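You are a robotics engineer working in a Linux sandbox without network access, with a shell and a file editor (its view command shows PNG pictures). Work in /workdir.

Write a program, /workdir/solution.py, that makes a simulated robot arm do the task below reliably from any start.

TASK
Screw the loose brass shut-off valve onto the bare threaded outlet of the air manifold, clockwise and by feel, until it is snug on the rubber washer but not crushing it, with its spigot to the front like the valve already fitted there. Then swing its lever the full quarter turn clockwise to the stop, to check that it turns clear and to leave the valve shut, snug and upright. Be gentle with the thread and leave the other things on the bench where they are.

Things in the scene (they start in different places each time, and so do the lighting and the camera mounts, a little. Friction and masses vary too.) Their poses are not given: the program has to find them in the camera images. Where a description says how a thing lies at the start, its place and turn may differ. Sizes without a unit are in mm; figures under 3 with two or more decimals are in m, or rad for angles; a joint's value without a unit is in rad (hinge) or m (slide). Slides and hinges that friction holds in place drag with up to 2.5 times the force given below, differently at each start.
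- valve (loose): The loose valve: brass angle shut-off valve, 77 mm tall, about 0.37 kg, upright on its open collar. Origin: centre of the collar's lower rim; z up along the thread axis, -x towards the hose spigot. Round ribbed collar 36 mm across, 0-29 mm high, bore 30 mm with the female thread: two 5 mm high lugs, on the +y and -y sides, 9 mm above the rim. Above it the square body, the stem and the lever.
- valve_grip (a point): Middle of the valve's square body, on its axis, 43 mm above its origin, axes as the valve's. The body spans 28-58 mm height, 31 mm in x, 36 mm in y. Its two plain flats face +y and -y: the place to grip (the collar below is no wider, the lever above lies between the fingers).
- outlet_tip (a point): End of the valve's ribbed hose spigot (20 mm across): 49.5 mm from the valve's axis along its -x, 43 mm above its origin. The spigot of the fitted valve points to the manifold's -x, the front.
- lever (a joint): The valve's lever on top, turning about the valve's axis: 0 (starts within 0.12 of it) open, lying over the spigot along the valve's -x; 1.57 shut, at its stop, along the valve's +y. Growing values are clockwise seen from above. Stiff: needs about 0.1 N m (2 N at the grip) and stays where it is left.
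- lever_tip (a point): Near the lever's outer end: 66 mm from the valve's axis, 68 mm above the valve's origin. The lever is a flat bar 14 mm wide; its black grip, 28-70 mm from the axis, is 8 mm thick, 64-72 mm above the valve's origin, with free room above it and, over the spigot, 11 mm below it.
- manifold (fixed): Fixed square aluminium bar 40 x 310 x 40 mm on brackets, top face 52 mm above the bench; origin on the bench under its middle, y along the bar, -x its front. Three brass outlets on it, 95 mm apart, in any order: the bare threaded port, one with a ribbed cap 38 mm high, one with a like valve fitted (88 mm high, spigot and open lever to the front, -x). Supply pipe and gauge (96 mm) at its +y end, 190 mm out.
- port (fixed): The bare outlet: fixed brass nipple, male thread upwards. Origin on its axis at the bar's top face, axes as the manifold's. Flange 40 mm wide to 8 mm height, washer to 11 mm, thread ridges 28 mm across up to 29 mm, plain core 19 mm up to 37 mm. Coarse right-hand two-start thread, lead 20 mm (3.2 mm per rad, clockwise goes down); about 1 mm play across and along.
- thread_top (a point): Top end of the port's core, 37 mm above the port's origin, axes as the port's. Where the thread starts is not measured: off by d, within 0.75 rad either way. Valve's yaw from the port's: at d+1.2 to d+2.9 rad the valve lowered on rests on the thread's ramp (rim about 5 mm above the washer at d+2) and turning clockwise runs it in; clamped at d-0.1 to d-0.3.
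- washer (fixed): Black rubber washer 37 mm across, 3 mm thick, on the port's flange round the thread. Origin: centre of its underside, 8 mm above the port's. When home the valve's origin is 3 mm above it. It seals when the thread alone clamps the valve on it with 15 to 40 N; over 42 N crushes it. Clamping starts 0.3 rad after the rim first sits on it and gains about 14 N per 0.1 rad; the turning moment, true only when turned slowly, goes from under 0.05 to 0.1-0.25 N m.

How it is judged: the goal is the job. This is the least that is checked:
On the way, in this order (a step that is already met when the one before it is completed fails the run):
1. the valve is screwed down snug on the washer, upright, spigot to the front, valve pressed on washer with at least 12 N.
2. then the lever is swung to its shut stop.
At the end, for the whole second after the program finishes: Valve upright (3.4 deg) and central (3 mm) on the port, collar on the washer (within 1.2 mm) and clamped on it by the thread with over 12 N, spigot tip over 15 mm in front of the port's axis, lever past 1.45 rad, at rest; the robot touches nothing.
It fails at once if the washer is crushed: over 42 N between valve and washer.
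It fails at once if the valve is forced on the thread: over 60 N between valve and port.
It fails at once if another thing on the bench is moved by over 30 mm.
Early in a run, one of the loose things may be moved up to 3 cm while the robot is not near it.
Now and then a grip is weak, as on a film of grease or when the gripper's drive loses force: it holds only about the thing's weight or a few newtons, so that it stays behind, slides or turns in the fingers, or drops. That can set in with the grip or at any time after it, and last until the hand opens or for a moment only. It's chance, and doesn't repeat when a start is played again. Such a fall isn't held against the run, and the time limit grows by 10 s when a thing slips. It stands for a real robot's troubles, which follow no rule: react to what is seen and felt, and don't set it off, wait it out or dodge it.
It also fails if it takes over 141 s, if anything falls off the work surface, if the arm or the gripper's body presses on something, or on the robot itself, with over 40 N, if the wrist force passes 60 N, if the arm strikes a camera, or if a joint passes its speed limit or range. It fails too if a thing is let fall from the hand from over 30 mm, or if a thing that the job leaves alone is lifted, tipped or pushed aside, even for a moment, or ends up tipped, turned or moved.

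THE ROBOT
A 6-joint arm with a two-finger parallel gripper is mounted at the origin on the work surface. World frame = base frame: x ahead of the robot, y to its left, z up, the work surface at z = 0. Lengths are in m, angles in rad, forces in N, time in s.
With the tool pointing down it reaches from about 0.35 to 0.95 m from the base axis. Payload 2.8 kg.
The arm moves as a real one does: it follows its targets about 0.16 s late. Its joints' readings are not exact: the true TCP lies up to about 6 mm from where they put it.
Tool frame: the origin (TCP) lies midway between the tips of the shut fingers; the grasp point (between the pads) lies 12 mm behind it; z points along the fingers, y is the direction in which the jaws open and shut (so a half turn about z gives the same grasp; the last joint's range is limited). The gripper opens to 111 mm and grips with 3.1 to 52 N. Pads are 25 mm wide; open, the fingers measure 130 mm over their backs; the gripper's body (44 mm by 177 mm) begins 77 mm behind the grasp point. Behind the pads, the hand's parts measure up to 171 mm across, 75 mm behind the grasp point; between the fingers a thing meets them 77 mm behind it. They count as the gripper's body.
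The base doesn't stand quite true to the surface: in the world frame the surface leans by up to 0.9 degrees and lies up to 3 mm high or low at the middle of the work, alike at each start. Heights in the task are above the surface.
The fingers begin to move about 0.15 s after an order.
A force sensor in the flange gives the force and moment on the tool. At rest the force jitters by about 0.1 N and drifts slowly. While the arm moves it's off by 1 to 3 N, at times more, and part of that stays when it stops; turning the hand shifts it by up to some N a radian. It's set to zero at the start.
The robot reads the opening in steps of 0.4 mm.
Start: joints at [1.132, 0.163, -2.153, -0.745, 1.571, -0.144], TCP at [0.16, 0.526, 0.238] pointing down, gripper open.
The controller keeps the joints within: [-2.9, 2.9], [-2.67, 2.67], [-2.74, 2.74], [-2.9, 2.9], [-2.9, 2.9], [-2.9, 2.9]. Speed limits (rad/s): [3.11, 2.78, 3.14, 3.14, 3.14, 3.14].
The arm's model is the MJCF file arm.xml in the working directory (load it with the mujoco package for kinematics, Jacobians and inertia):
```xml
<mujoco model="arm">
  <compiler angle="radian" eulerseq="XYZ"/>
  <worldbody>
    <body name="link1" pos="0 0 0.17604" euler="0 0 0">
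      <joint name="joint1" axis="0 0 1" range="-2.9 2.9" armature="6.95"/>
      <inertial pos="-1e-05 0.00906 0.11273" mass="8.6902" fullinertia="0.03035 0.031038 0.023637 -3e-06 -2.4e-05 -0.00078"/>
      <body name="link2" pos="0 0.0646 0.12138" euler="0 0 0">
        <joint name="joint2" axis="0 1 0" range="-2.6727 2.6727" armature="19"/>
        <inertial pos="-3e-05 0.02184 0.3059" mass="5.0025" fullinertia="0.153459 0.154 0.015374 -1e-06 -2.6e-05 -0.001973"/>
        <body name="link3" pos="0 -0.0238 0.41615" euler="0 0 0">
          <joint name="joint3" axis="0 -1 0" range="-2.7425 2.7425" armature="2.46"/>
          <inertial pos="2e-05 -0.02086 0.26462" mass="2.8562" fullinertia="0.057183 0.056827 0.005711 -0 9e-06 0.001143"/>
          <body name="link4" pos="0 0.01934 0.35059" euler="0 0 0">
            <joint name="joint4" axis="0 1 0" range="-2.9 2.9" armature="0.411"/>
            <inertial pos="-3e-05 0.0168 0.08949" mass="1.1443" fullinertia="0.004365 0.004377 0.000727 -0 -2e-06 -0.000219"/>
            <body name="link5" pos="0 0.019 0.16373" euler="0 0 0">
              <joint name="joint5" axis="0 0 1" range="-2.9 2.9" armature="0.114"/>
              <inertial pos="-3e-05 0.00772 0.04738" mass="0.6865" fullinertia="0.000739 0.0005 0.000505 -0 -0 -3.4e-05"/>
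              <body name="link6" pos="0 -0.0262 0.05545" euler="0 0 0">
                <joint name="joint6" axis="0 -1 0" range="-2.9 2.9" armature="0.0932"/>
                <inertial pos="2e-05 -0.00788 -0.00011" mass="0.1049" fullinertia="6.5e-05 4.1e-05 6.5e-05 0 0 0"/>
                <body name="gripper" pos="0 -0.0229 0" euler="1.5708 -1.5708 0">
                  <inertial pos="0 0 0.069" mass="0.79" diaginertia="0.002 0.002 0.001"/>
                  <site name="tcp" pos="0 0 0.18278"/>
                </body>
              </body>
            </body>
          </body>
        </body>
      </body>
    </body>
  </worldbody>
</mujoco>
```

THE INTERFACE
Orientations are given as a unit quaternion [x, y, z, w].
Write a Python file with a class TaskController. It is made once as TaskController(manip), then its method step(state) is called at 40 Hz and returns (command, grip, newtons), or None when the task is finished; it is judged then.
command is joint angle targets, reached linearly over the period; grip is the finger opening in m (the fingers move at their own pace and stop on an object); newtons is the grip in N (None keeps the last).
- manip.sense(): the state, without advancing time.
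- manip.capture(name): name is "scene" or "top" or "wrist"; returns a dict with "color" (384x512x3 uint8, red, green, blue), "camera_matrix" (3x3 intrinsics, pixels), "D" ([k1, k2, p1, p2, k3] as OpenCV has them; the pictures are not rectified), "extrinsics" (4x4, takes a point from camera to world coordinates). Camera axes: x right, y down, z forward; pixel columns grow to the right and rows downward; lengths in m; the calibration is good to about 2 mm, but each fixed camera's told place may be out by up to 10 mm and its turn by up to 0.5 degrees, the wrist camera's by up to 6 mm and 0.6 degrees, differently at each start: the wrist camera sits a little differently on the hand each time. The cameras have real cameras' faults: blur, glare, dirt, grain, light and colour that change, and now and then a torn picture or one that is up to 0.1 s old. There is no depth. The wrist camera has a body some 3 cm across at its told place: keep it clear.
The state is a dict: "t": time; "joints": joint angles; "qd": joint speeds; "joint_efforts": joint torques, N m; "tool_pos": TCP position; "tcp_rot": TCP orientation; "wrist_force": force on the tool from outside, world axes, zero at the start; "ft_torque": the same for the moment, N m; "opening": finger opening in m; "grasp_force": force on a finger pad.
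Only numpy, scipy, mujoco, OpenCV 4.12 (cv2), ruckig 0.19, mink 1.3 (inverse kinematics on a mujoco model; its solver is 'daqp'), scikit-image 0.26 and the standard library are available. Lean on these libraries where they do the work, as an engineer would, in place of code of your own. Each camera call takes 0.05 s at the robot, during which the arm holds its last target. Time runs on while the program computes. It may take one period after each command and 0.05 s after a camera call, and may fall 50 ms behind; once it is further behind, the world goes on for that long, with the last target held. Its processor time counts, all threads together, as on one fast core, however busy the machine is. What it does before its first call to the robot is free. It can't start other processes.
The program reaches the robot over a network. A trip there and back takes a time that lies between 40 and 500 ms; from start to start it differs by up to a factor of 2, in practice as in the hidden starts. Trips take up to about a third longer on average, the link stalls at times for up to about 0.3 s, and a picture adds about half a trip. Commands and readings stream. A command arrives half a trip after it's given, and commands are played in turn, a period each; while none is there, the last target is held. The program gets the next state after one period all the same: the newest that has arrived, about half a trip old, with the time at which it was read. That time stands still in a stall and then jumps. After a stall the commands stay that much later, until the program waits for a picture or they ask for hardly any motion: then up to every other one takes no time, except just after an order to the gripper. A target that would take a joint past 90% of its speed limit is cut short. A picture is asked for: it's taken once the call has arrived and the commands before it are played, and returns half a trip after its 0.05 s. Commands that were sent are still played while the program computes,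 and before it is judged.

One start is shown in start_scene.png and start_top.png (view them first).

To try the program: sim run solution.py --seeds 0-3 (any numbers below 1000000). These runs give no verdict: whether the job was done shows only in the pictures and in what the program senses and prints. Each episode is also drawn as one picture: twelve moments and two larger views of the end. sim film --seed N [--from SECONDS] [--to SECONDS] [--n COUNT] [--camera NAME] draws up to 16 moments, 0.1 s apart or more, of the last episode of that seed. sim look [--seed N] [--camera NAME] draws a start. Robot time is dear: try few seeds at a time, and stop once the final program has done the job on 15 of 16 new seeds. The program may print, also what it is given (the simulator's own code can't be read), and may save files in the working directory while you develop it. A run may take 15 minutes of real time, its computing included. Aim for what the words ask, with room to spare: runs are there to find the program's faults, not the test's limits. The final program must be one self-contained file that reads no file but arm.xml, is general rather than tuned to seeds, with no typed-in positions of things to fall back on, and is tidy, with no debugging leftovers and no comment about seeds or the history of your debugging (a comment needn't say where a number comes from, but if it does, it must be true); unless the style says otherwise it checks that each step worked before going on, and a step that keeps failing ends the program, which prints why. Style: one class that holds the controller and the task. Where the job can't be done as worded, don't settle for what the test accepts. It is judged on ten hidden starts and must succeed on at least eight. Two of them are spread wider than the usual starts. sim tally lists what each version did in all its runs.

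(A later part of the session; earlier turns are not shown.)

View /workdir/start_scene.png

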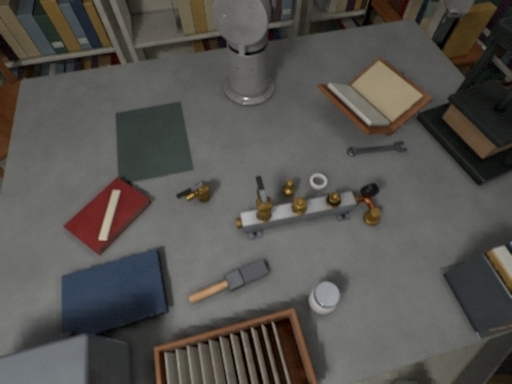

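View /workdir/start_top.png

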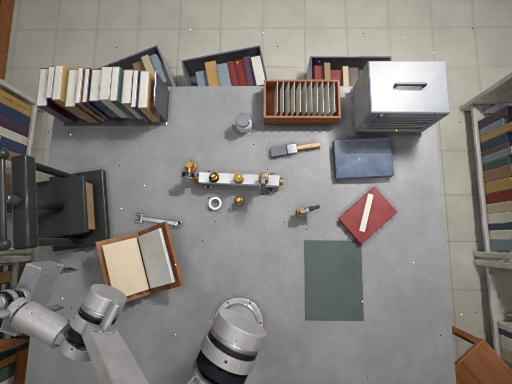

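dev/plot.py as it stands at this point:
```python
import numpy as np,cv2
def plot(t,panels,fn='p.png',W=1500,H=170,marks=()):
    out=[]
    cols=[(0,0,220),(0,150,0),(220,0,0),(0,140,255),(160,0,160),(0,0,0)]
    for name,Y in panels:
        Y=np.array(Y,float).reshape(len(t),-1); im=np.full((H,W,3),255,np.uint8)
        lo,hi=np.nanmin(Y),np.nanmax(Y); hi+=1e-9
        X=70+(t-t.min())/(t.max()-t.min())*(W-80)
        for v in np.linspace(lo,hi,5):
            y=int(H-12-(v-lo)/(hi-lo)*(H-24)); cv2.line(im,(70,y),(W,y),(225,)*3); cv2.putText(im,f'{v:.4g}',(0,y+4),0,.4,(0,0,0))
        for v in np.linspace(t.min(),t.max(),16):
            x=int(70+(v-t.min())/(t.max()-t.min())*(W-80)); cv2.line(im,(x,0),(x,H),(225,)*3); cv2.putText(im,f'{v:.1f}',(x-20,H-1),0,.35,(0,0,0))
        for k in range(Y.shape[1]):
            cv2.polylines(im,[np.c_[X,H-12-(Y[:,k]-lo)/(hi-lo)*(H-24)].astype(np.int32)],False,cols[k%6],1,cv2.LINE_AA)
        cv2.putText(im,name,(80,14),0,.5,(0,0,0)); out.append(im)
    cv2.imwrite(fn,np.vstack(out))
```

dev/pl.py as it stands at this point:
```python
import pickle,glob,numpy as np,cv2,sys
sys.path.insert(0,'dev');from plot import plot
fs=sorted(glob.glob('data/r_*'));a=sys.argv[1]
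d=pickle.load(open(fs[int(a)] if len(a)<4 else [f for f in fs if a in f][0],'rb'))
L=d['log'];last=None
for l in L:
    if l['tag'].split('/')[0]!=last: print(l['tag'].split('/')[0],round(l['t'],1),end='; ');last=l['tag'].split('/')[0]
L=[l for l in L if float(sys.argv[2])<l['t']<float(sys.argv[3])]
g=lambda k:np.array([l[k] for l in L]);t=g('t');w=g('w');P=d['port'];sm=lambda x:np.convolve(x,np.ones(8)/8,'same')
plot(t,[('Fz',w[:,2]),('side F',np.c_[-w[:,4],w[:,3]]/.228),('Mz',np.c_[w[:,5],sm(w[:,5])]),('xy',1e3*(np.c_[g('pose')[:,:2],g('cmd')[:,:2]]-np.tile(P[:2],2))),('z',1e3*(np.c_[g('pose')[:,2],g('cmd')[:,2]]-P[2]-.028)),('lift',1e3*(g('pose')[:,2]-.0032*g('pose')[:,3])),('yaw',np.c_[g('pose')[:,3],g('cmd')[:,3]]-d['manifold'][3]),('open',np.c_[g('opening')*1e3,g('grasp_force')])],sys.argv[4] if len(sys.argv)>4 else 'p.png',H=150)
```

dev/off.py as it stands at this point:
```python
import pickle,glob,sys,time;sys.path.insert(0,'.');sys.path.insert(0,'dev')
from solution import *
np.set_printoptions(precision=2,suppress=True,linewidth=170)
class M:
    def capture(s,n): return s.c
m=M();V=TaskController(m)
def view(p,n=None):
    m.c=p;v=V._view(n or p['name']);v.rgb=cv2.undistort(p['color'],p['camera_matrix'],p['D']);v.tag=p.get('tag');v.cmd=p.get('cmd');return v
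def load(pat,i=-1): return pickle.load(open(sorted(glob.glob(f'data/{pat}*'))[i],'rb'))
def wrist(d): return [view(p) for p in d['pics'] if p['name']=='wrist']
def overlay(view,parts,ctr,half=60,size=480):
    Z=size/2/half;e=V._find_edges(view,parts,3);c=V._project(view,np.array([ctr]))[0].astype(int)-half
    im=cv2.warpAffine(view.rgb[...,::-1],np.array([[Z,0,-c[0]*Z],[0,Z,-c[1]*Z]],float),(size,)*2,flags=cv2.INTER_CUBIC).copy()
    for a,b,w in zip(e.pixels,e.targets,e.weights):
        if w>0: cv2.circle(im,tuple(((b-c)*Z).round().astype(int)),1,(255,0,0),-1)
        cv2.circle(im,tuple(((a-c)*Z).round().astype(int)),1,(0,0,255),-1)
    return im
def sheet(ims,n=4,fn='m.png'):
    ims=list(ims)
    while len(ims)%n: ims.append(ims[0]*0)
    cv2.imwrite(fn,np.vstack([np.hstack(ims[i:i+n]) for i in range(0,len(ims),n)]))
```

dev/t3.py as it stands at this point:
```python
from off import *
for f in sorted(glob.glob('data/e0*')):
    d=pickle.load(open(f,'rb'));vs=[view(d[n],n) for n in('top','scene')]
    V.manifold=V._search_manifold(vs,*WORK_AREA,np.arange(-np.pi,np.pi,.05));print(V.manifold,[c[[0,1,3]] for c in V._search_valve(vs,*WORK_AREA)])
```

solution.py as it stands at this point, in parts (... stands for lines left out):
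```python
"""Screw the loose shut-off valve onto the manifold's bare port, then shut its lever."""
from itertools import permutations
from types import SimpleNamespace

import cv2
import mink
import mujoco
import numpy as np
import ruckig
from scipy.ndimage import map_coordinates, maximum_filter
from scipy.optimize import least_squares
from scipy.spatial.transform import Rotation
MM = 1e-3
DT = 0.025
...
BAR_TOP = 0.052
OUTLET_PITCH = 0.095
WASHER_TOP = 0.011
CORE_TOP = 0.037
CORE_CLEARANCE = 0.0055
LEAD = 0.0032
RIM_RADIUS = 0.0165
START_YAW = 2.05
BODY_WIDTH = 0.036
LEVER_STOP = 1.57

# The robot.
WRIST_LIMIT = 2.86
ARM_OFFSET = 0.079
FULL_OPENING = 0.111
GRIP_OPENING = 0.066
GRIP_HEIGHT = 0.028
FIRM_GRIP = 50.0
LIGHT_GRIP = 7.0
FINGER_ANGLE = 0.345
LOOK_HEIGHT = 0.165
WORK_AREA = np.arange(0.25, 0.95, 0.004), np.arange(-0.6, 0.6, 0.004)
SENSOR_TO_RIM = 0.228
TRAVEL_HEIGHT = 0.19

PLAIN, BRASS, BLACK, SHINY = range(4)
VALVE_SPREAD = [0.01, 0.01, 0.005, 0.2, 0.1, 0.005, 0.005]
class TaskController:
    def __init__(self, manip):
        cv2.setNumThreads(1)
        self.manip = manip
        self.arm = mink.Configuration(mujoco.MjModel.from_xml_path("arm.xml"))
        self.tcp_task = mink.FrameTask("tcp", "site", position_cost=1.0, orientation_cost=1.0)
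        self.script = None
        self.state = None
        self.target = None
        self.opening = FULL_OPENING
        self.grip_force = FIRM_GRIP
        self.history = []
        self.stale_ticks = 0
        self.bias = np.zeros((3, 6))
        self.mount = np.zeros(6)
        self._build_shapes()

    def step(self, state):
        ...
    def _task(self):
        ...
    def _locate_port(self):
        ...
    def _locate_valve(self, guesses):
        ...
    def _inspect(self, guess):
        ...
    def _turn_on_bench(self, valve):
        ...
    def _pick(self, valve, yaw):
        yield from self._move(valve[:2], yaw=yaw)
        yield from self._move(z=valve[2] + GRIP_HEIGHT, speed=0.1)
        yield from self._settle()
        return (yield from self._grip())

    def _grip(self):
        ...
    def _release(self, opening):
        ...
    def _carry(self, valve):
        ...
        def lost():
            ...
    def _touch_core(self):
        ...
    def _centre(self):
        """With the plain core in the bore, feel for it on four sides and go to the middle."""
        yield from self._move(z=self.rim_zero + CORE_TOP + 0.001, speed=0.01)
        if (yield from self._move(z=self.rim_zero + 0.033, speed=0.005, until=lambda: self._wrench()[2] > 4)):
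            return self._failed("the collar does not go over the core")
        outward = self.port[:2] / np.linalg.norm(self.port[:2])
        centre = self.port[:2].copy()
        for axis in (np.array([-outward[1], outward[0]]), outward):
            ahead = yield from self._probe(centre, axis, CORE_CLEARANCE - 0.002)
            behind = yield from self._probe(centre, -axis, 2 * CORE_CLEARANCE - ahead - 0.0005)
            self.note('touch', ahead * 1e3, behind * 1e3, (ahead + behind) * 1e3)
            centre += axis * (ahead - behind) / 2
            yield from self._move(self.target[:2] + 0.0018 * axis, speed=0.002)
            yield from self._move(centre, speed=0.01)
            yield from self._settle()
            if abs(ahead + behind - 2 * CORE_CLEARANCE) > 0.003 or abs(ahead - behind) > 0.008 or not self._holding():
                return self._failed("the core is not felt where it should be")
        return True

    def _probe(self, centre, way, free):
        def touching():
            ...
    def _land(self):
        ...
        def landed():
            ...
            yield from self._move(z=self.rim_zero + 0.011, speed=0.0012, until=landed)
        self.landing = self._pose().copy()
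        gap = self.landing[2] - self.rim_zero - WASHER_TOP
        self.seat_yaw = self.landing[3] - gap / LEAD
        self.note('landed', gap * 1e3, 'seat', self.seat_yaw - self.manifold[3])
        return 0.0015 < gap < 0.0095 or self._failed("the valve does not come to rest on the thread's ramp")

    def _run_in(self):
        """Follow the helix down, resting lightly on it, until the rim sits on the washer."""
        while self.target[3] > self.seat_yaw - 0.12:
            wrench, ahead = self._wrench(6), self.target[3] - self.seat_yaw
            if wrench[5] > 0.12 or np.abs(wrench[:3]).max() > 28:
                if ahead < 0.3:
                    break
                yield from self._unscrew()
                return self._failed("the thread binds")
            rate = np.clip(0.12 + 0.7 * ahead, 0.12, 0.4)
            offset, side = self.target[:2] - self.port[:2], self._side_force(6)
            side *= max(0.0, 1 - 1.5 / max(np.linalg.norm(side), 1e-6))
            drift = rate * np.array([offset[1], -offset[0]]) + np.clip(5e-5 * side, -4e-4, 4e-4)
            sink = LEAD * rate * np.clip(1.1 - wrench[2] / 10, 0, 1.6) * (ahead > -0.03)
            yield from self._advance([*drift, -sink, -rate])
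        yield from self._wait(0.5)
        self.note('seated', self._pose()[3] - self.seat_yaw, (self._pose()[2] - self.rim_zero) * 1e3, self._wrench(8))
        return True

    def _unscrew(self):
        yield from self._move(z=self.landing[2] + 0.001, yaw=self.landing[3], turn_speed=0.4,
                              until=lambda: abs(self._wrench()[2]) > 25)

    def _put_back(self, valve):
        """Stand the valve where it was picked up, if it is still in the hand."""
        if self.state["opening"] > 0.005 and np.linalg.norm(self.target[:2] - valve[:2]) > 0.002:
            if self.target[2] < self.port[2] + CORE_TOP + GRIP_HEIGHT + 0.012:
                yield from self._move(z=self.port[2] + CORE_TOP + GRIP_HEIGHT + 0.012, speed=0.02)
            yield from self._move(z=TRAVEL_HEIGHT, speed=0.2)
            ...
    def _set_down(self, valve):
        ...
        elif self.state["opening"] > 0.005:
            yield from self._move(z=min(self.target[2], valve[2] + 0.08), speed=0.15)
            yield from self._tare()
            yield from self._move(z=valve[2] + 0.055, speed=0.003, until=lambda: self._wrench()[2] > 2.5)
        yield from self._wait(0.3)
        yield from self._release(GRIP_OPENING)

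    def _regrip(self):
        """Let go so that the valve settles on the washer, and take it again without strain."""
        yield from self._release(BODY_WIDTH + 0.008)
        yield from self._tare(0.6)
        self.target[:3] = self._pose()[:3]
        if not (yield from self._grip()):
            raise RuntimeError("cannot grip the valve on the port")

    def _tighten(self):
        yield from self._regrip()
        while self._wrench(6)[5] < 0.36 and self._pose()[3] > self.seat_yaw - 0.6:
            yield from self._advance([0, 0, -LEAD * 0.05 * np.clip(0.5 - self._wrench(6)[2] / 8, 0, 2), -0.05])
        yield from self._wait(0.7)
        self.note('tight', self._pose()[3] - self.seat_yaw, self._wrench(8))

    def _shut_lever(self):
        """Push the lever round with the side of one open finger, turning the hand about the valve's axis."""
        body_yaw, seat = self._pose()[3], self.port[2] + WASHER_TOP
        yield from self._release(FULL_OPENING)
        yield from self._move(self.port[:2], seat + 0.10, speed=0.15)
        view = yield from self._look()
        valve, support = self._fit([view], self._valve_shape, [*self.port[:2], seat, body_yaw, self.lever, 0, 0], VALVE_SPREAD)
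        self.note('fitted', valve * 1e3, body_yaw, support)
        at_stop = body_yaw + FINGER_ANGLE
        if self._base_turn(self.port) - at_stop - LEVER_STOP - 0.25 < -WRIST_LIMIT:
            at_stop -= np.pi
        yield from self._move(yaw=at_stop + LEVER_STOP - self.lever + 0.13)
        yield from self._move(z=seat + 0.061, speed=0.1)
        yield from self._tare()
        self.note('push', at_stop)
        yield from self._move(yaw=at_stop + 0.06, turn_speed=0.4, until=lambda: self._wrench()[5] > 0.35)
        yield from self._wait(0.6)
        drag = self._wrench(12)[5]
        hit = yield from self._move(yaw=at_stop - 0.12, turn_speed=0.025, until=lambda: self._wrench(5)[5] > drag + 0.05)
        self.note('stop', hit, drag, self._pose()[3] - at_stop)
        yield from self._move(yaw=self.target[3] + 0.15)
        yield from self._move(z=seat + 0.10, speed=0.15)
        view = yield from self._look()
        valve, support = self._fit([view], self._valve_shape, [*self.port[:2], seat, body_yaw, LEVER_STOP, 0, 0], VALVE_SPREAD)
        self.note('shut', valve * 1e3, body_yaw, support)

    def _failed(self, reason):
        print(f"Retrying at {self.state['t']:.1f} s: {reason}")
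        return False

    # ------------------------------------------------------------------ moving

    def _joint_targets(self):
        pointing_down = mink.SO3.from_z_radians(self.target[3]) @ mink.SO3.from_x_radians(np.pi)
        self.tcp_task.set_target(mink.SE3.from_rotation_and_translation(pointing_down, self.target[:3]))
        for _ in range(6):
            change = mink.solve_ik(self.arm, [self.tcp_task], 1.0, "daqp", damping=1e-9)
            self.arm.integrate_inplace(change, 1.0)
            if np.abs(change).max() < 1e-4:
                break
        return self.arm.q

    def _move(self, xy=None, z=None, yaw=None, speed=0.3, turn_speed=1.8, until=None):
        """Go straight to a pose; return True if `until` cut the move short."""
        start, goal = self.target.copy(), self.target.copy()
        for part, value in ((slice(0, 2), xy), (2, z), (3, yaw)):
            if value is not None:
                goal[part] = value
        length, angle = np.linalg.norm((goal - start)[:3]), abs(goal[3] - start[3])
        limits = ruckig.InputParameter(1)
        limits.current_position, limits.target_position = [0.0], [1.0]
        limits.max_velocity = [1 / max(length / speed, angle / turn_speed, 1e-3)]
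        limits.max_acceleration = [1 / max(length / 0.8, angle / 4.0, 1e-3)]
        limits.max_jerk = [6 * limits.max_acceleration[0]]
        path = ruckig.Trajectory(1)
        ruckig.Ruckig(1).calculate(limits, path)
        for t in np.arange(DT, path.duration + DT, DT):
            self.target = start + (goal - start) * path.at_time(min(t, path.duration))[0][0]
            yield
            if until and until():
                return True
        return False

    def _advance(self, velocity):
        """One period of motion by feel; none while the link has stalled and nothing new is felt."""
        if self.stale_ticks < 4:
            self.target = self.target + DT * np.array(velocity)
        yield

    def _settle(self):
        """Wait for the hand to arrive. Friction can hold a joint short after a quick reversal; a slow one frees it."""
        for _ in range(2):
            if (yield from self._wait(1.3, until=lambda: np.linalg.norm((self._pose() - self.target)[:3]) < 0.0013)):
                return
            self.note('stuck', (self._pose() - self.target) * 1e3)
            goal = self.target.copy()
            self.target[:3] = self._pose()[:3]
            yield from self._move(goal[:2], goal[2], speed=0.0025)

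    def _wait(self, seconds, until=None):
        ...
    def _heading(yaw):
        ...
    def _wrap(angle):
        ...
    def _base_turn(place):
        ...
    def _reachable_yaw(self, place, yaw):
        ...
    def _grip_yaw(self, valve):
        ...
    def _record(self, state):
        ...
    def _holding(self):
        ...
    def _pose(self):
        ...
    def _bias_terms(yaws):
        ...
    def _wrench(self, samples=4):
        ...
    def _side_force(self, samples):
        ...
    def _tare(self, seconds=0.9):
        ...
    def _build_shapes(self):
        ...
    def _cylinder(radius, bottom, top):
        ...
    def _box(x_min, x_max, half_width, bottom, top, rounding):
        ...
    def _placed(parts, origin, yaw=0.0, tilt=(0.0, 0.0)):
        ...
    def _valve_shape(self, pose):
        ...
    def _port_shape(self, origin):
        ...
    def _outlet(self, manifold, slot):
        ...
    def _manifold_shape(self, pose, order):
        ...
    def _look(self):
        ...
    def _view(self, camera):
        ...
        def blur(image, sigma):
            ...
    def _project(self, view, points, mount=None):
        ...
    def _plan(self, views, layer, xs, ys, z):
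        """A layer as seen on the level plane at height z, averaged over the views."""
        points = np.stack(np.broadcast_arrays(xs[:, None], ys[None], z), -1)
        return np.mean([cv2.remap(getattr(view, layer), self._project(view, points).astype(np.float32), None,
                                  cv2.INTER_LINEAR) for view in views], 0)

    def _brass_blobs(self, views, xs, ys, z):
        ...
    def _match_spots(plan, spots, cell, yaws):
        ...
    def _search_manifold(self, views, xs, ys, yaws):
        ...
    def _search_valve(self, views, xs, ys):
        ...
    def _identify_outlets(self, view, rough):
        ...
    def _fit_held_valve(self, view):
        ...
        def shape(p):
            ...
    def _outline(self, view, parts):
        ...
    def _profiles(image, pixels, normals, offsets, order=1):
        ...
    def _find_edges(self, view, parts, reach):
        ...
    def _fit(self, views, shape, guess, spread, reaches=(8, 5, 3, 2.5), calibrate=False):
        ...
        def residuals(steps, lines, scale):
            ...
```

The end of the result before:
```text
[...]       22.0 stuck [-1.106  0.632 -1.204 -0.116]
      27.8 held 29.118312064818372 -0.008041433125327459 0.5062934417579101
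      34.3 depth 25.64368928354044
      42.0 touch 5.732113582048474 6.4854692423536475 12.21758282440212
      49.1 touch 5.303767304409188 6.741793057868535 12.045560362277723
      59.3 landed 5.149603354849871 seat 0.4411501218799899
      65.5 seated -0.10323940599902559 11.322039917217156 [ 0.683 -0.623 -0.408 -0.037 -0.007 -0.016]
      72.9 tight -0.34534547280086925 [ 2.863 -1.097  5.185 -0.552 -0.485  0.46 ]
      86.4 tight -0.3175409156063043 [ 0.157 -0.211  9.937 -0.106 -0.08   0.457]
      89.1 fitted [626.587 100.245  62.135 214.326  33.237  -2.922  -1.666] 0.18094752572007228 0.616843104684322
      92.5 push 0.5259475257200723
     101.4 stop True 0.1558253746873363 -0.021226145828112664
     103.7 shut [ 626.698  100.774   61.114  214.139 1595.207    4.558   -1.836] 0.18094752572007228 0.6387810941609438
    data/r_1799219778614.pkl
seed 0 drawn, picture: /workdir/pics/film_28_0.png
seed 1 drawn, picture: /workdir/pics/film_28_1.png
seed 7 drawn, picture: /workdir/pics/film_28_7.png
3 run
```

```bash
cd /workdir; cat > dev/hy.py <<'EOF'
import pickle,glob,numpy as np,cv2,sys
sys.path.insert(0,'dev');from plot import plot
fs=sorted(glob.glob('data/r_*'))[-int(sys.argv[1]):];ims=[]
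for f in fs:
    d=pickle.load(open(f,'rb'));n=[n[1] for n in d['notes'] if n[1][0]=='landed']
    if not n: continue
    seat=n[-1][3]+d['manifold'][3]
    L=[l for l in d['log'] if ('_tighten' in l['tag'] or '_run_in' in l['tag']) and l['pose'][3]-seat<.2]
    if len(L)<10: continue
    g=lambda k:np.array([l[k] for l in L]);w=g('w');sm=lambda x:np.convolve(x,np.ones(5)/5,'same')
    plot(seat-g('pose')[:,3],[(f[-10:-4]+' Mz',sm(w[:,5]))],'tmp.png',900,330);a=cv2.imread('tmp.png')
    plot(g('t'),[('Mz',w[:,5]),('side,Fz',np.c_[-w[:,4]/.228,w[:,3]/.228,w[:,2]]),('past seat',seat-g('pose')[:,3])],'tmp.png',1000,110)
    ims.append(np.hstack([a,cv2.imread('tmp.png')]))
cv2.imwrite('p.png',np.vstack(ims))
EOF
python dev/hy.py 3
```

View /workdir/p.png

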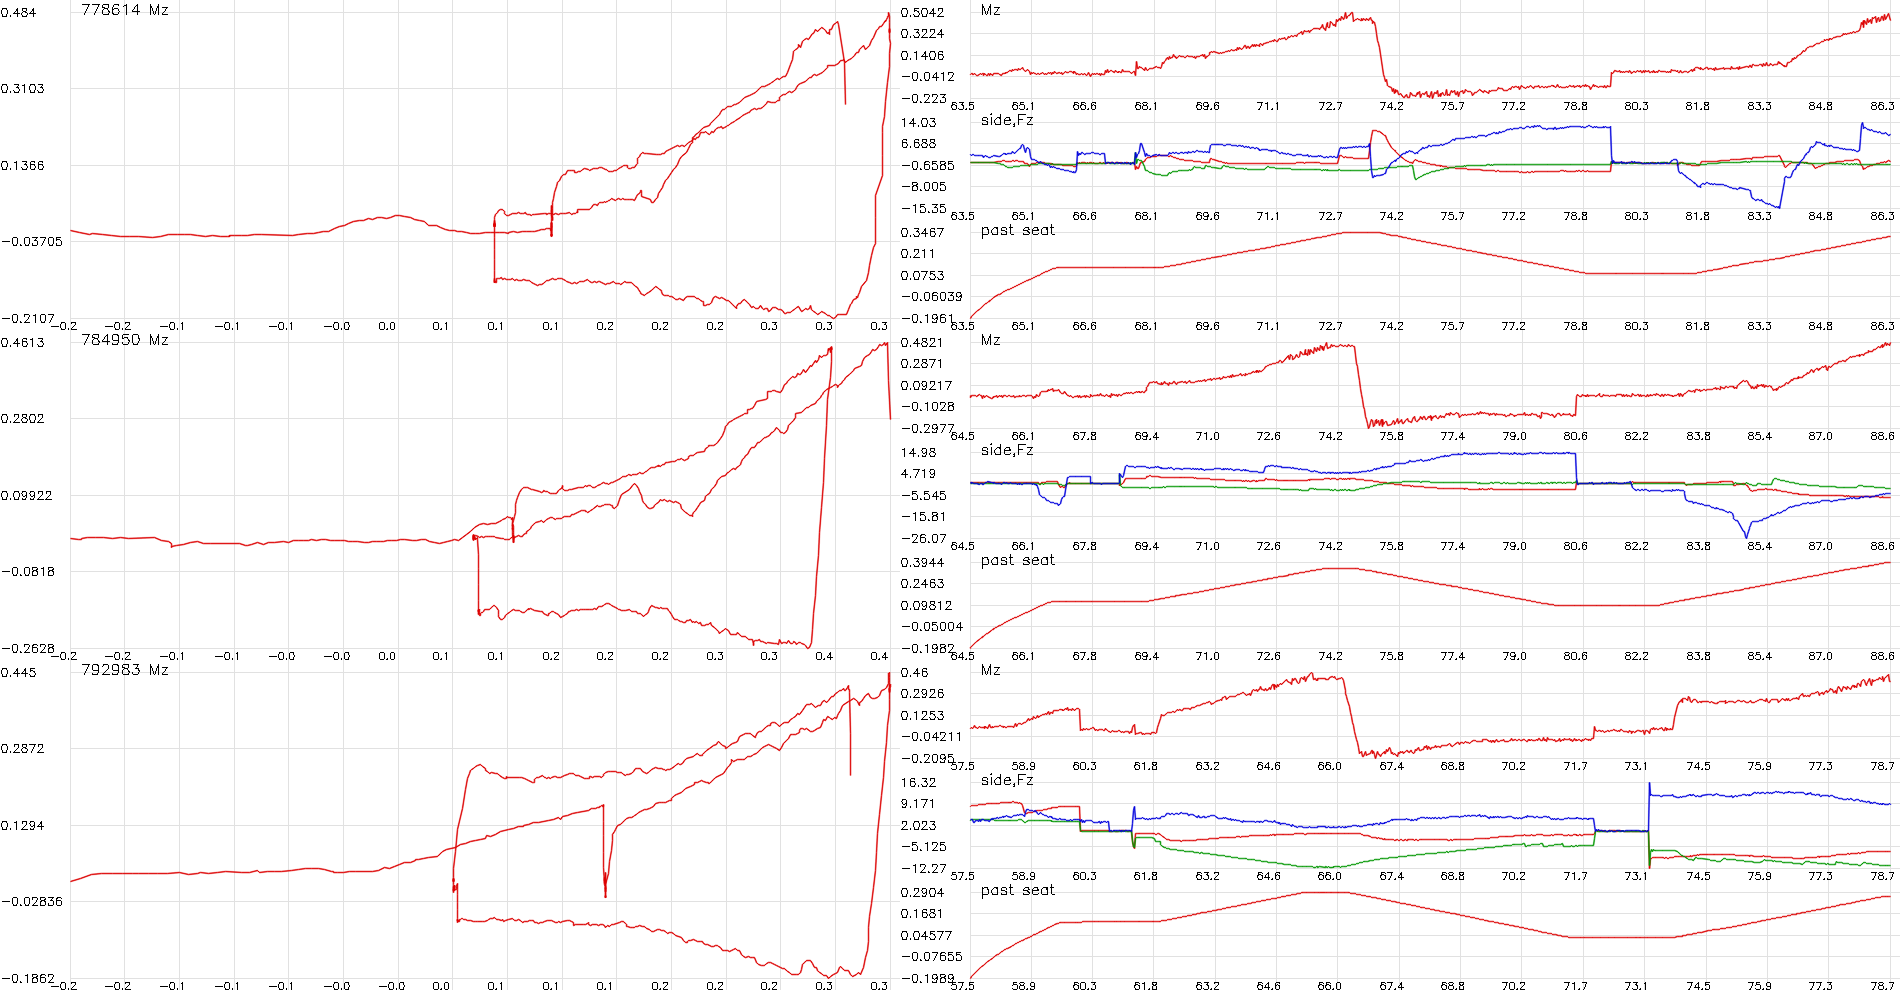

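```bash
cd /workdir; python dev/pl.py 792983 25 66; python dev/pl.py 784950 29 75 p2.png
```

View /workdir/p.png

View /workdir/p2.png

```text
 0.0; _locate_port 1.7; _locate_valve 11.3; _pick 17.3; _carry 20.7; _touch_core 24.1; _centre 31.2; _land 45.8; _run_in 51.4; _tighten 59.6; _shut_lever 78.8;  95.2;  0.0; _locate_port 2.3; _locate_valve 12.2; _pick 18.8; _carry 23.7; _touch_core 27.8; _centre 36.1; _land 52.3; _run_in 60.0; _tighten 66.4; _shut_lever 88.7;  105.5;
```

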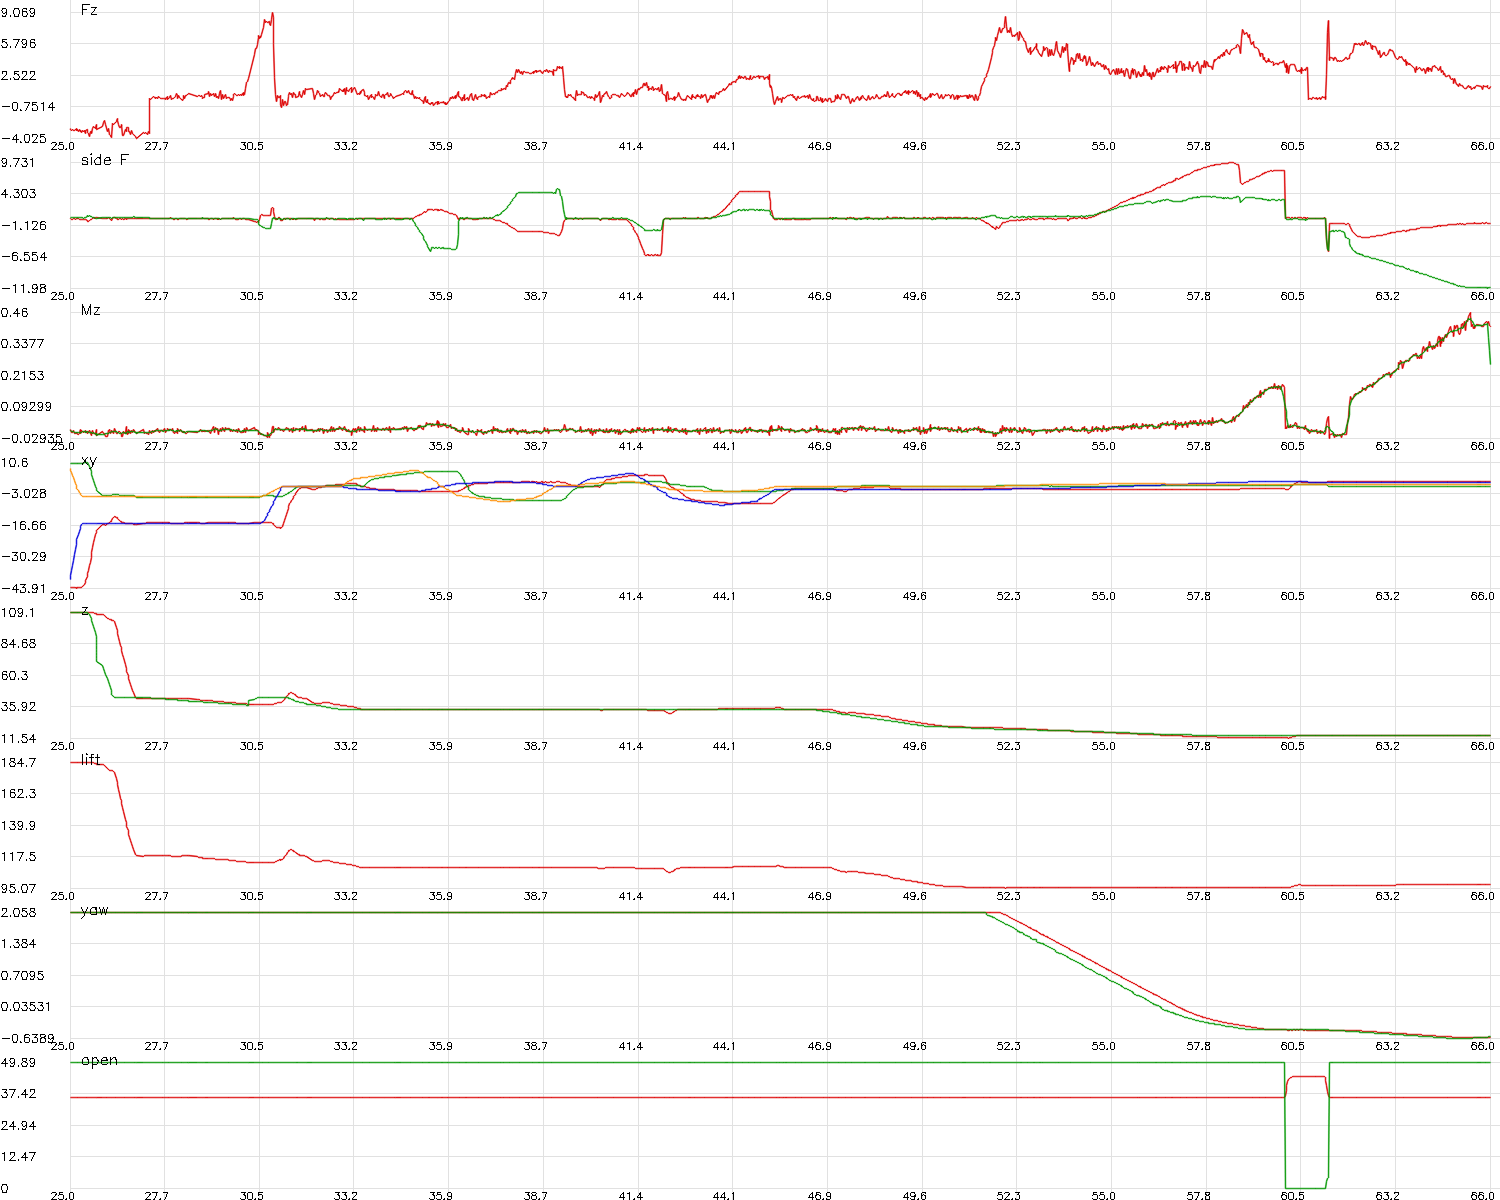

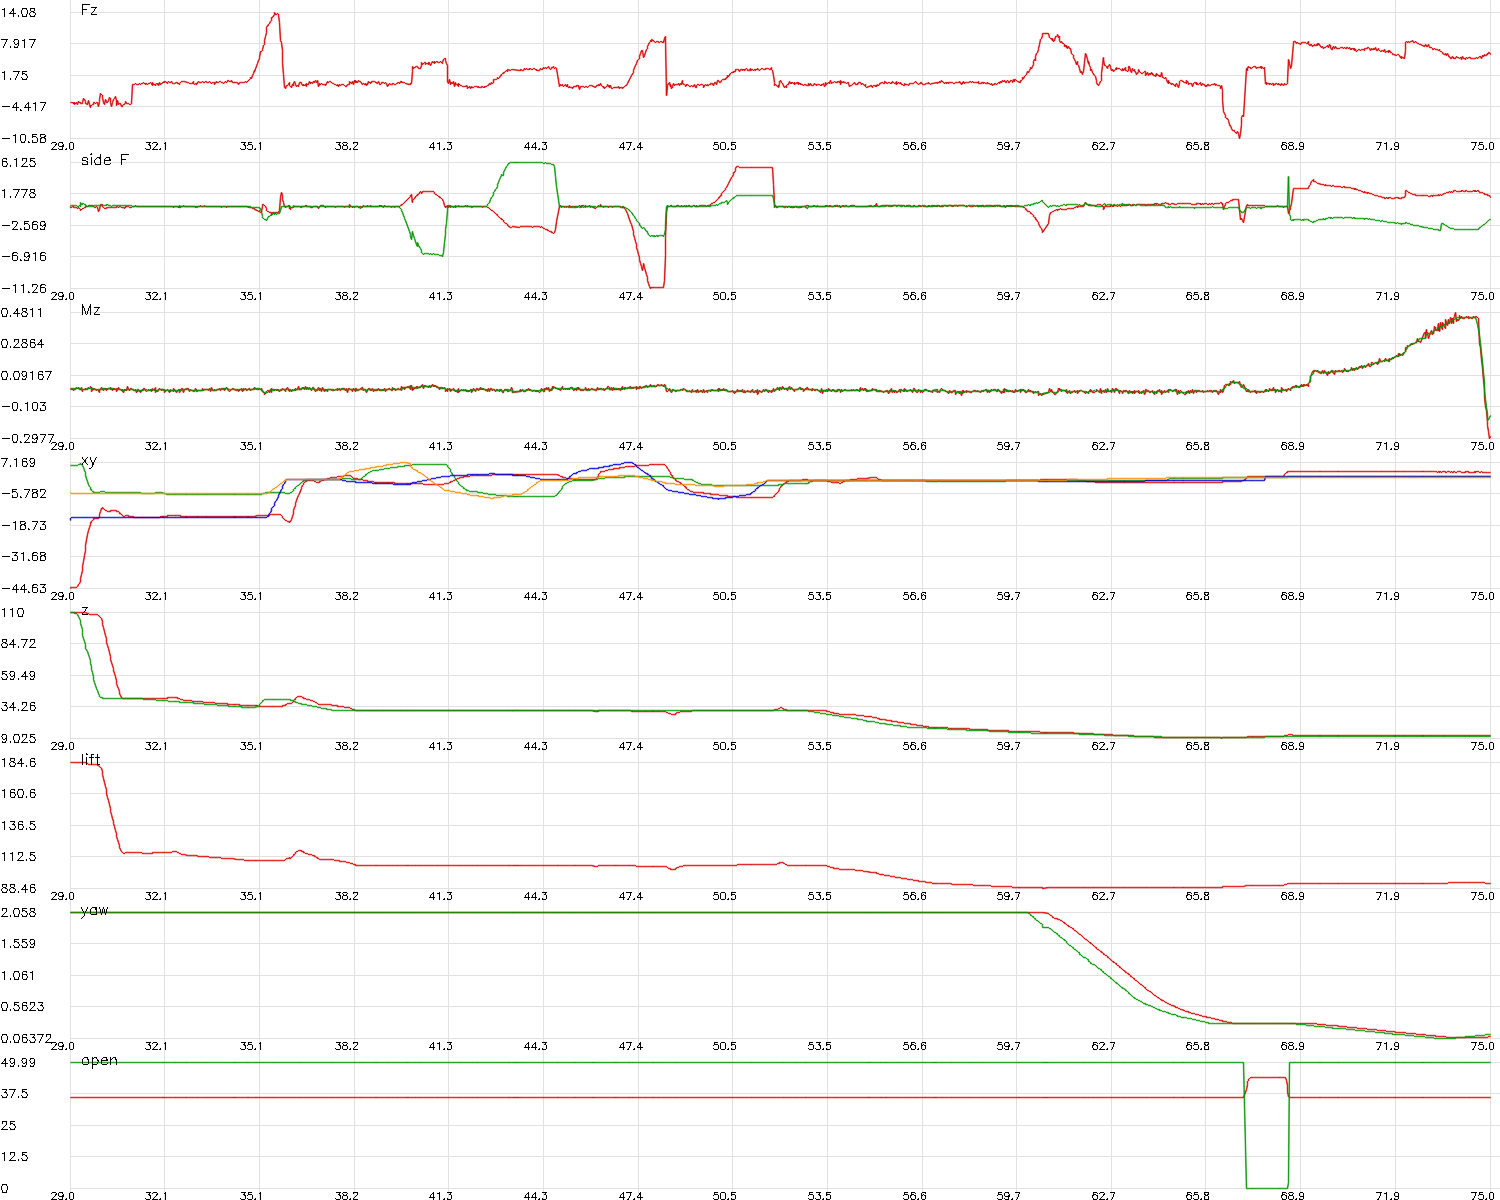

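```bash
cd /workdir; python -c "
import mink,inspect;print(inspect.signature(mink.solve_ik),inspect.signature(mink.DofFreezingTask.__init__))"; python - <<'EOF'
s=open('solution.py').read()
def rep(a,b):
    global s
    assert a in s,a
    s=s.replace(a,b)
def between(a,b,new):
    global s
    i=s.index(a);j=s.index(b,i);s=s[:i]+new+s[j:]
between("    def _run_in(self):","    def _unscrew",'''    def _run_in(self):
        """Follow the helix down, resting lightly on it, until the rim sits on the washer."""
        self._lock_heavy_joints()
        while self.target[3] > self.seat_yaw - 0.1:
            wrench, ahead = self._wrench(6), self.target[3] - self.seat_yaw
            if wrench[5] > 0.15 or np.abs(wrench[:3]).max() > 28:
                if ahead < 0.25:
                    break
                yield from self._unscrew()
                return self._failed("the thread binds")
            sinking = 1.1 - wrench[2] / 10 if ahead > 0 else 0.6 - wrench[2] / 8
            yield from self._screw(np.clip(0.12 + 0.7 * ahead, 0.12, 0.35), sinking)
        yield from self._wait(0.4)
        self.note('seated', self._pose()[3] - self.seat_yaw, (self._pose()[2] - self.rim_zero) * 1e3, self._wrench(8))
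        return True

    def _screw(self, rate, sinking):
        """One period of turning about the port's axis, going down by a share of the lead and yielding sideways."""
        offset, side = self.target[:2] - self.port[:2], self._side_force(6)
        side *= max(0.0, 1 - 1.5 / max(np.linalg.norm(side), 1e-6))
        drift = rate * np.array([offset[1], -offset[0]]) + np.clip(5e-5 * side, -4e-4, 4e-4)
        yield from self._advance([*drift, -LEAD * rate * np.clip(sinking, 0, 2), -rate])

''')
rep('''    def _unscrew(self):
''','''    def _unscrew(self):
        self.locks = []
''')
between("    def _regrip(self):","    def _failed(",'''    def _regrip(self):
        """Let go so that the valve settles on the washer, and take it again without strain."""
        yield from self._release(BODY_WIDTH + 0.008)
        yield from self._move(z=min(self.target[2], self._pose()[2]) - 0.001, speed=0.003)
        yield from self._tare(1.0)
        if not (yield from self._grip()):
            raise RuntimeError("cannot grip the valve on the port")

    def _tighten(self):
        """Turn slowly to the snug moment. It only counts if the hand was not straining the valve as well."""
        for attempt in range(4):
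            yield from self._regrip()
            start, snug = self._pose()[3], False
            while not snug and self._holding() and abs(self._wrench(6)[2]) < 18:
                if self.target[3] < self.manifold[3] - 1.2:
                    raise RuntimeError("the valve does not come tight with its spigot to the front")
                wrench = self._wrench(6)
                yield from self._screw(0.06 if wrench[5] < 0.18 else 0.04, 0.6 - wrench[2] / 8)
                still_to_turn = self._pose()[3] - self.target[3]
                snug = wrench[5] + MOMENT_PER_RAD * still_to_turn > SNUG_MOMENT
            yield from self._wait(1.2, until=lambda: self._pose()[3] - self.target[3] < 0.004)
            yield from self._wait(0.15)
            wrench, side = self._wrench(6), np.linalg.norm(self._side_force(6))
            strained = abs(wrench[2]) > 10 or side > 6 or abs(self.seat_yaw - self._pose()[3] - 0.33) > 0.15
            self.note('tight', snug, self._pose()[3] - self.seat_yaw, start - self._pose()[3], wrench, side)
            if (snug and self._holding() and wrench[5] > 0.75 * SNUG_MOMENT
                    and (not strained or start - self._pose()[3] < 0.07)):
                return
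        raise RuntimeError("cannot feel the valve come snug")

    def _shut_lever(self):
        body_yaw, seat = self._pose()[3], self.port[2] + WASHER_TOP
        yield from self._release(FULL_OPENING)
        self.locks = []
        valve = yield from self._inspect_fitted(body_yaw, self.lever)
        for _ in range(3):
            stopped = yield from self._push_lever(max(body_yaw, valve[3] - 0.02), valve[3] - valve[4], seat)
            valve = yield from self._inspect_fitted(body_yaw, LEVER_STOP)
            if stopped and valve[4] > LEVER_STOP - 0.12:
                return
            self._failed("the lever is not at its stop")
            body_yaw, seat = valve[3], seat - 0.002
        raise RuntimeError("cannot swing the lever to its stop")

    def _inspect_fitted(self, body_yaw, lever):
        seat = self.port[2] + WASHER_TOP
        yield from self._move(self.port[:2], seat + 0.10, speed=0.15)
        for _ in range(2):
            view = yield from self._look()
            for guesses in ([(body_yaw, lever)], product(body_yaw - np.arange(0, 0.5, 0.2), np.arange(0, 1.7, 0.2))):
                valve, support = max((self._fit([view], self._valve_shape, [*self.port[:2], seat, *guess, 0, 0],
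                                                VALVE_SPREAD) for guess in guesses), key=lambda fit: fit[1])
                self.note('fitted', (valve - [*self.port[:2], seat, body_yaw, 0, 0, 0]) * 1e3, support)
                if support > 0.35:
                    return valve
        raise RuntimeError("the valve is not seen standing on the port")

    def _push_lever(self, body_yaw, lever_yaw, seat):
        """Push the lever round with the side of one open finger, turning the hand about the valve's axis.

        The stop is approached slowly: pushing on it would tighten the valve further.
        """
        at_stop = body_yaw + FINGER_ANGLE
        swing = lever_yaw - body_yaw + LEVER_STOP + 0.13
        if at_stop + swing > self._base_turn(self.port) + WRIST_LIMIT:
            at_stop -= np.pi
        yield from self._move(yaw=at_stop + swing)
        yield from self._move(z=seat + 0.061, speed=0.1)
        yield from self._tare(0.7)
        yield from self._move(yaw=at_stop + 0.05, turn_speed=0.4, until=lambda: self._wrench()[5] > SNUG_MOMENT)
        yield from self._wait(0.5)
        limit = np.clip(self._wrench(16)[5], 0.1, 0.27) + 0.045
        while self._wrench(5)[5] < limit and self.target[3] > self._reachable_yaw(self.port, at_stop - 0.3):
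            yield from self._advance([0, 0, 0, -0.025])
        stopped = self._wrench(5)[5] >= limit
        self.note('stop', stopped, limit, self._pose()[3] - at_stop)
        yield from self._move(yaw=self.target[3] + 0.15)
        return stopped

''')
rep('''damping=1e-9)''','''damping=1e-9, constraints=self.locks)''')
rep("position_cost=1.0, orientation_cost=1.0","position_cost=1.0, orientation_cost=[0.02, 0.02, 1.0]")
rep("    def _move(self",'''    def _lock_heavy_joints(self):
        """Base and elbow stick on tiny moves. Hold them where they are; the wrist makes up for them."""
        joints = self.arm.q
        joints[HEAVY_JOINTS] = np.array(self.state["joints"])[HEAVY_JOINTS]
        self.arm.update(joints)
        self.locks = [mink.DofFreezingTask(self.arm.model, HEAVY_JOINTS)]

    def _move(self''')
rep("        self.script = None\n","        self.locks = []\n        self.script = None\n")
rep("FINGER_ANGLE = 0.345\n","FINGER_ANGLE = 0.33\nHEAVY_JOINTS = [0, 2]\n")
rep("LEVER_STOP = 1.57\n","LEVER_STOP = 1.57\nSNUG_MOMENT = 0.34\nMOMENT_PER_RAD = 2.4\n")
rep("import permutations","import permutations, product")
rep('''    def _settle(self):''','''    def _settle(self, tolerance):''')
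rep("[:3]) < 0.0013)","[:3]) < tolerance)")
rep('''        yield from self._settle()
        return (yield from self._grip())''','''        yield from self._settle(0.0022)
        return (yield from self._grip())''')
rep("self._settle()","self._settle(0.0014)")
rep('''        return np.mean([cv2.remap(getattr(view, layer), self._project(view, points).astype(np.float32), None,
                                  cv2.INTER_LINEAR) for view in views], 0)''','''        return np.mean([cv2.remap(getattr(view, layer), self._project(view, points).astype(np.float32), None,
                                  cv2.INTER_LINEAR) for view in views], 0)''')
open('solution.py','w').write(s)
EOF
cat > dev/t3.py <<'EOF'
from off import *
sets=[[d['top'],d['scene']] for d in (pickle.load(open(f,'rb')) for f in sorted(glob.glob('data/e0*')))]
xs,ys=WORK_AREA;cell=.004;yaws=np.arange(-np.pi,np.pi,np.pi/24)
grip = [(x, y, w / 3) for x in (-0.035, -0.049, -0.063) for y, w in ((0, 1), (-0.016, -0.5), (0.016, -0.5))]
for st in sets:
    vs=[view(p,'top') for p in st]
    V.manifold=m=V._search_manifold(vs,xs,ys,np.arange(-np.pi,np.pi,.05));true=V._search_valve(vs,xs,ys)[0]
    G=lambda im,s:cv2.GaussianBlur(im,(0,0),s/cell)
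    bl=[V._brass_blobs([v],xs,ys,.04) for v in vs];bm=V._brass_blobs(vs,xs,ys,.04)
    lv=[V._match_spots(G(V._plan([v],'black',xs,ys,.069),.003),grip,cell,yaws) for v in vs]
    lm=np.maximum((lv[0]+lv[1]).max(0)/2,0);lg=np.sqrt(np.maximum(lv[0],0)*np.maximum(lv[1],0)).max(0)
    cl=G(V._plan(vs,'brass',xs,ys,0)+V._plan(vs,'black',xs,ys,0),.06)
    gm=V._plan(vs,'grey',xs,ys,0);dis=G(np.abs(np.subtract(*[(lambda g:np.log(g+.05)-G(np.log(g+.05),.04))(V._plan([v],'grey',xs,ys,0)) for v in vs])),.07)
    dx, dy = xs[:, None] - m[0], ys[None] - m[1];c, s = V._heading(m[3]);u,v = c * dx + s * dy, c * dy - s * dx
    ok=~(((abs(u)<.05)&(abs(v)<.18))|((abs(u-.02)<.07)&(abs(v-.19)<.04)))
    near=np.hypot(xs[:,None]-true[0],ys[None]-true[1])
    out=[]
    for sc in (bm*lm/(1+(cl/.2)**2),np.sqrt(bl[0]*bl[1])*lg/(1+(cl/.2)**2),np.sqrt((bl[0]+.05)*(bl[1]+.05))*lm/(1+(cl/.2)**2),bm*lm/(1+(dis/.12)**2),np.sqrt((bl[0]+.05)*(bl[1]+.05))*lm/(1+(dis/.15)**4)):
        r=sc*ok*(near>.07);i,j=np.unravel_index(r.argmax(),r.shape);out.append(f'{sc[near<.015].max()/r.max():5.1f} ({xs[i]:.2f},{ys[j]:5.2f})')
    print(*out,f'{dis[near<.015].mean():.2f} {dis[138,255]:.2f}')
EOF
python dev/t3.py
```

```text
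(configuration: mink.configuration.Configuration, tasks: Sequence[mink.tasks.task.BaseTask], dt: float, solver: str, damping: float = 1e-12, safety_break: bool = False, limits: Optional[Sequence[mink.limits.limit.Limit]] = None, constraints: Optional[Sequence[mink.tasks.task.Task]] = None, **kwargs) -> numpy.ndarray (self, model: 'mujoco.MjModel', dof_indices: 'list[int]', gain: 'float' = 1.0)
  2.6 (0.94, 0.13)   6.0 (0.41,-0.06)   2.8 (0.69,-0.30)   2.9 (0.94, 0.13)   4.4 (0.41,-0.06) 0.09 0.33
  1.1 (0.81, 0.42)   2.2 (0.81, 0.42)   1.7 (0.41,-0.04)   2.0 (0.41,-0.04)   1.9 (0.41,-0.04) 0.07 0.46
  3.2 (0.45,-0.04)  10.2 (0.73,-0.33)   3.2 (0.45,-0.04)   3.1 (0.45,-0.04)   3.5 (0.45,-0.04) 0.07 0.40
  1.4 (0.73,-0.29)   1.5 (0.37, 0.01)   1.4 (0.73,-0.29)   2.3 (0.39, 0.00)   1.6 (0.39, 0.01) 0.07 0.37
  1.7 (0.43, 0.01)   1.4 (0.43, 0.01)   1.4 (0.43, 0.01)   1.3 (0.43, 0.01)   1.2 (0.43, 0.01) 0.14 0.34
  2.6 (0.79, 0.42)   4.5 (0.81, 0.42)   2.7 (0.71,-0.30)   2.8 (0.43,-0.04)   2.8 (0.43,-0.04) 0.09 0.36
  2.5 (0.46,-0.04)   5.1 (0.71,-0.37)   2.5 (0.46,-0.04)   2.3 (0.46,-0.04)   2.6 (0.46,-0.04) 0.09 0.42
  2.5 (0.79, 0.43)   3.7 (0.81,-0.30)   2.9 (0.81,-0.30)   3.1 (0.39,-0.02)   3.8 (0.39,-0.02) 0.09 0.29
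  1.6 (0.42,-0.05)   2.2 (0.81, 0.42)   1.5 (0.41,-0.05)   1.5 (0.41,-0.05)   1.8 (0.41,-0.05) 0.10 0.43
  1.3 (0.80, 0.42)   1.4 (0.42,-0.02)   1.4 (0.43,-0.03)   1.2 (0.44,-0.03)   1.4 (0.43,-0.03) 0.10 0.35
  1.3 (0.44,-0.08)   3.9 (0.41,-0.06)   1.4 (0.43,-0.07)   0.8 (0.44,-0.08)   1.0 (0.43,-0.07) 0.14 0.37
  2.5 (0.82, 0.43)   3.2 (0.82, 0.44)   2.5 (0.71,-0.29)   2.9 (0.94, 0.14)   2.8 (0.41,-0.01) 0.07 0.30
  2.4 (0.40,-0.04)   5.5 (0.82, 0.40)   2.3 (0.40,-0.04)   2.4 (0.40,-0.04)   2.8 (0.40,-0.04) 0.07 0.38
  2.2 (0.79, 0.42)   5.3 (0.81, 0.43)   3.6 (0.43,-0.03)   4.2 (0.43,-0.03)   4.4 (0.43,-0.03) 0.07 0.41
```

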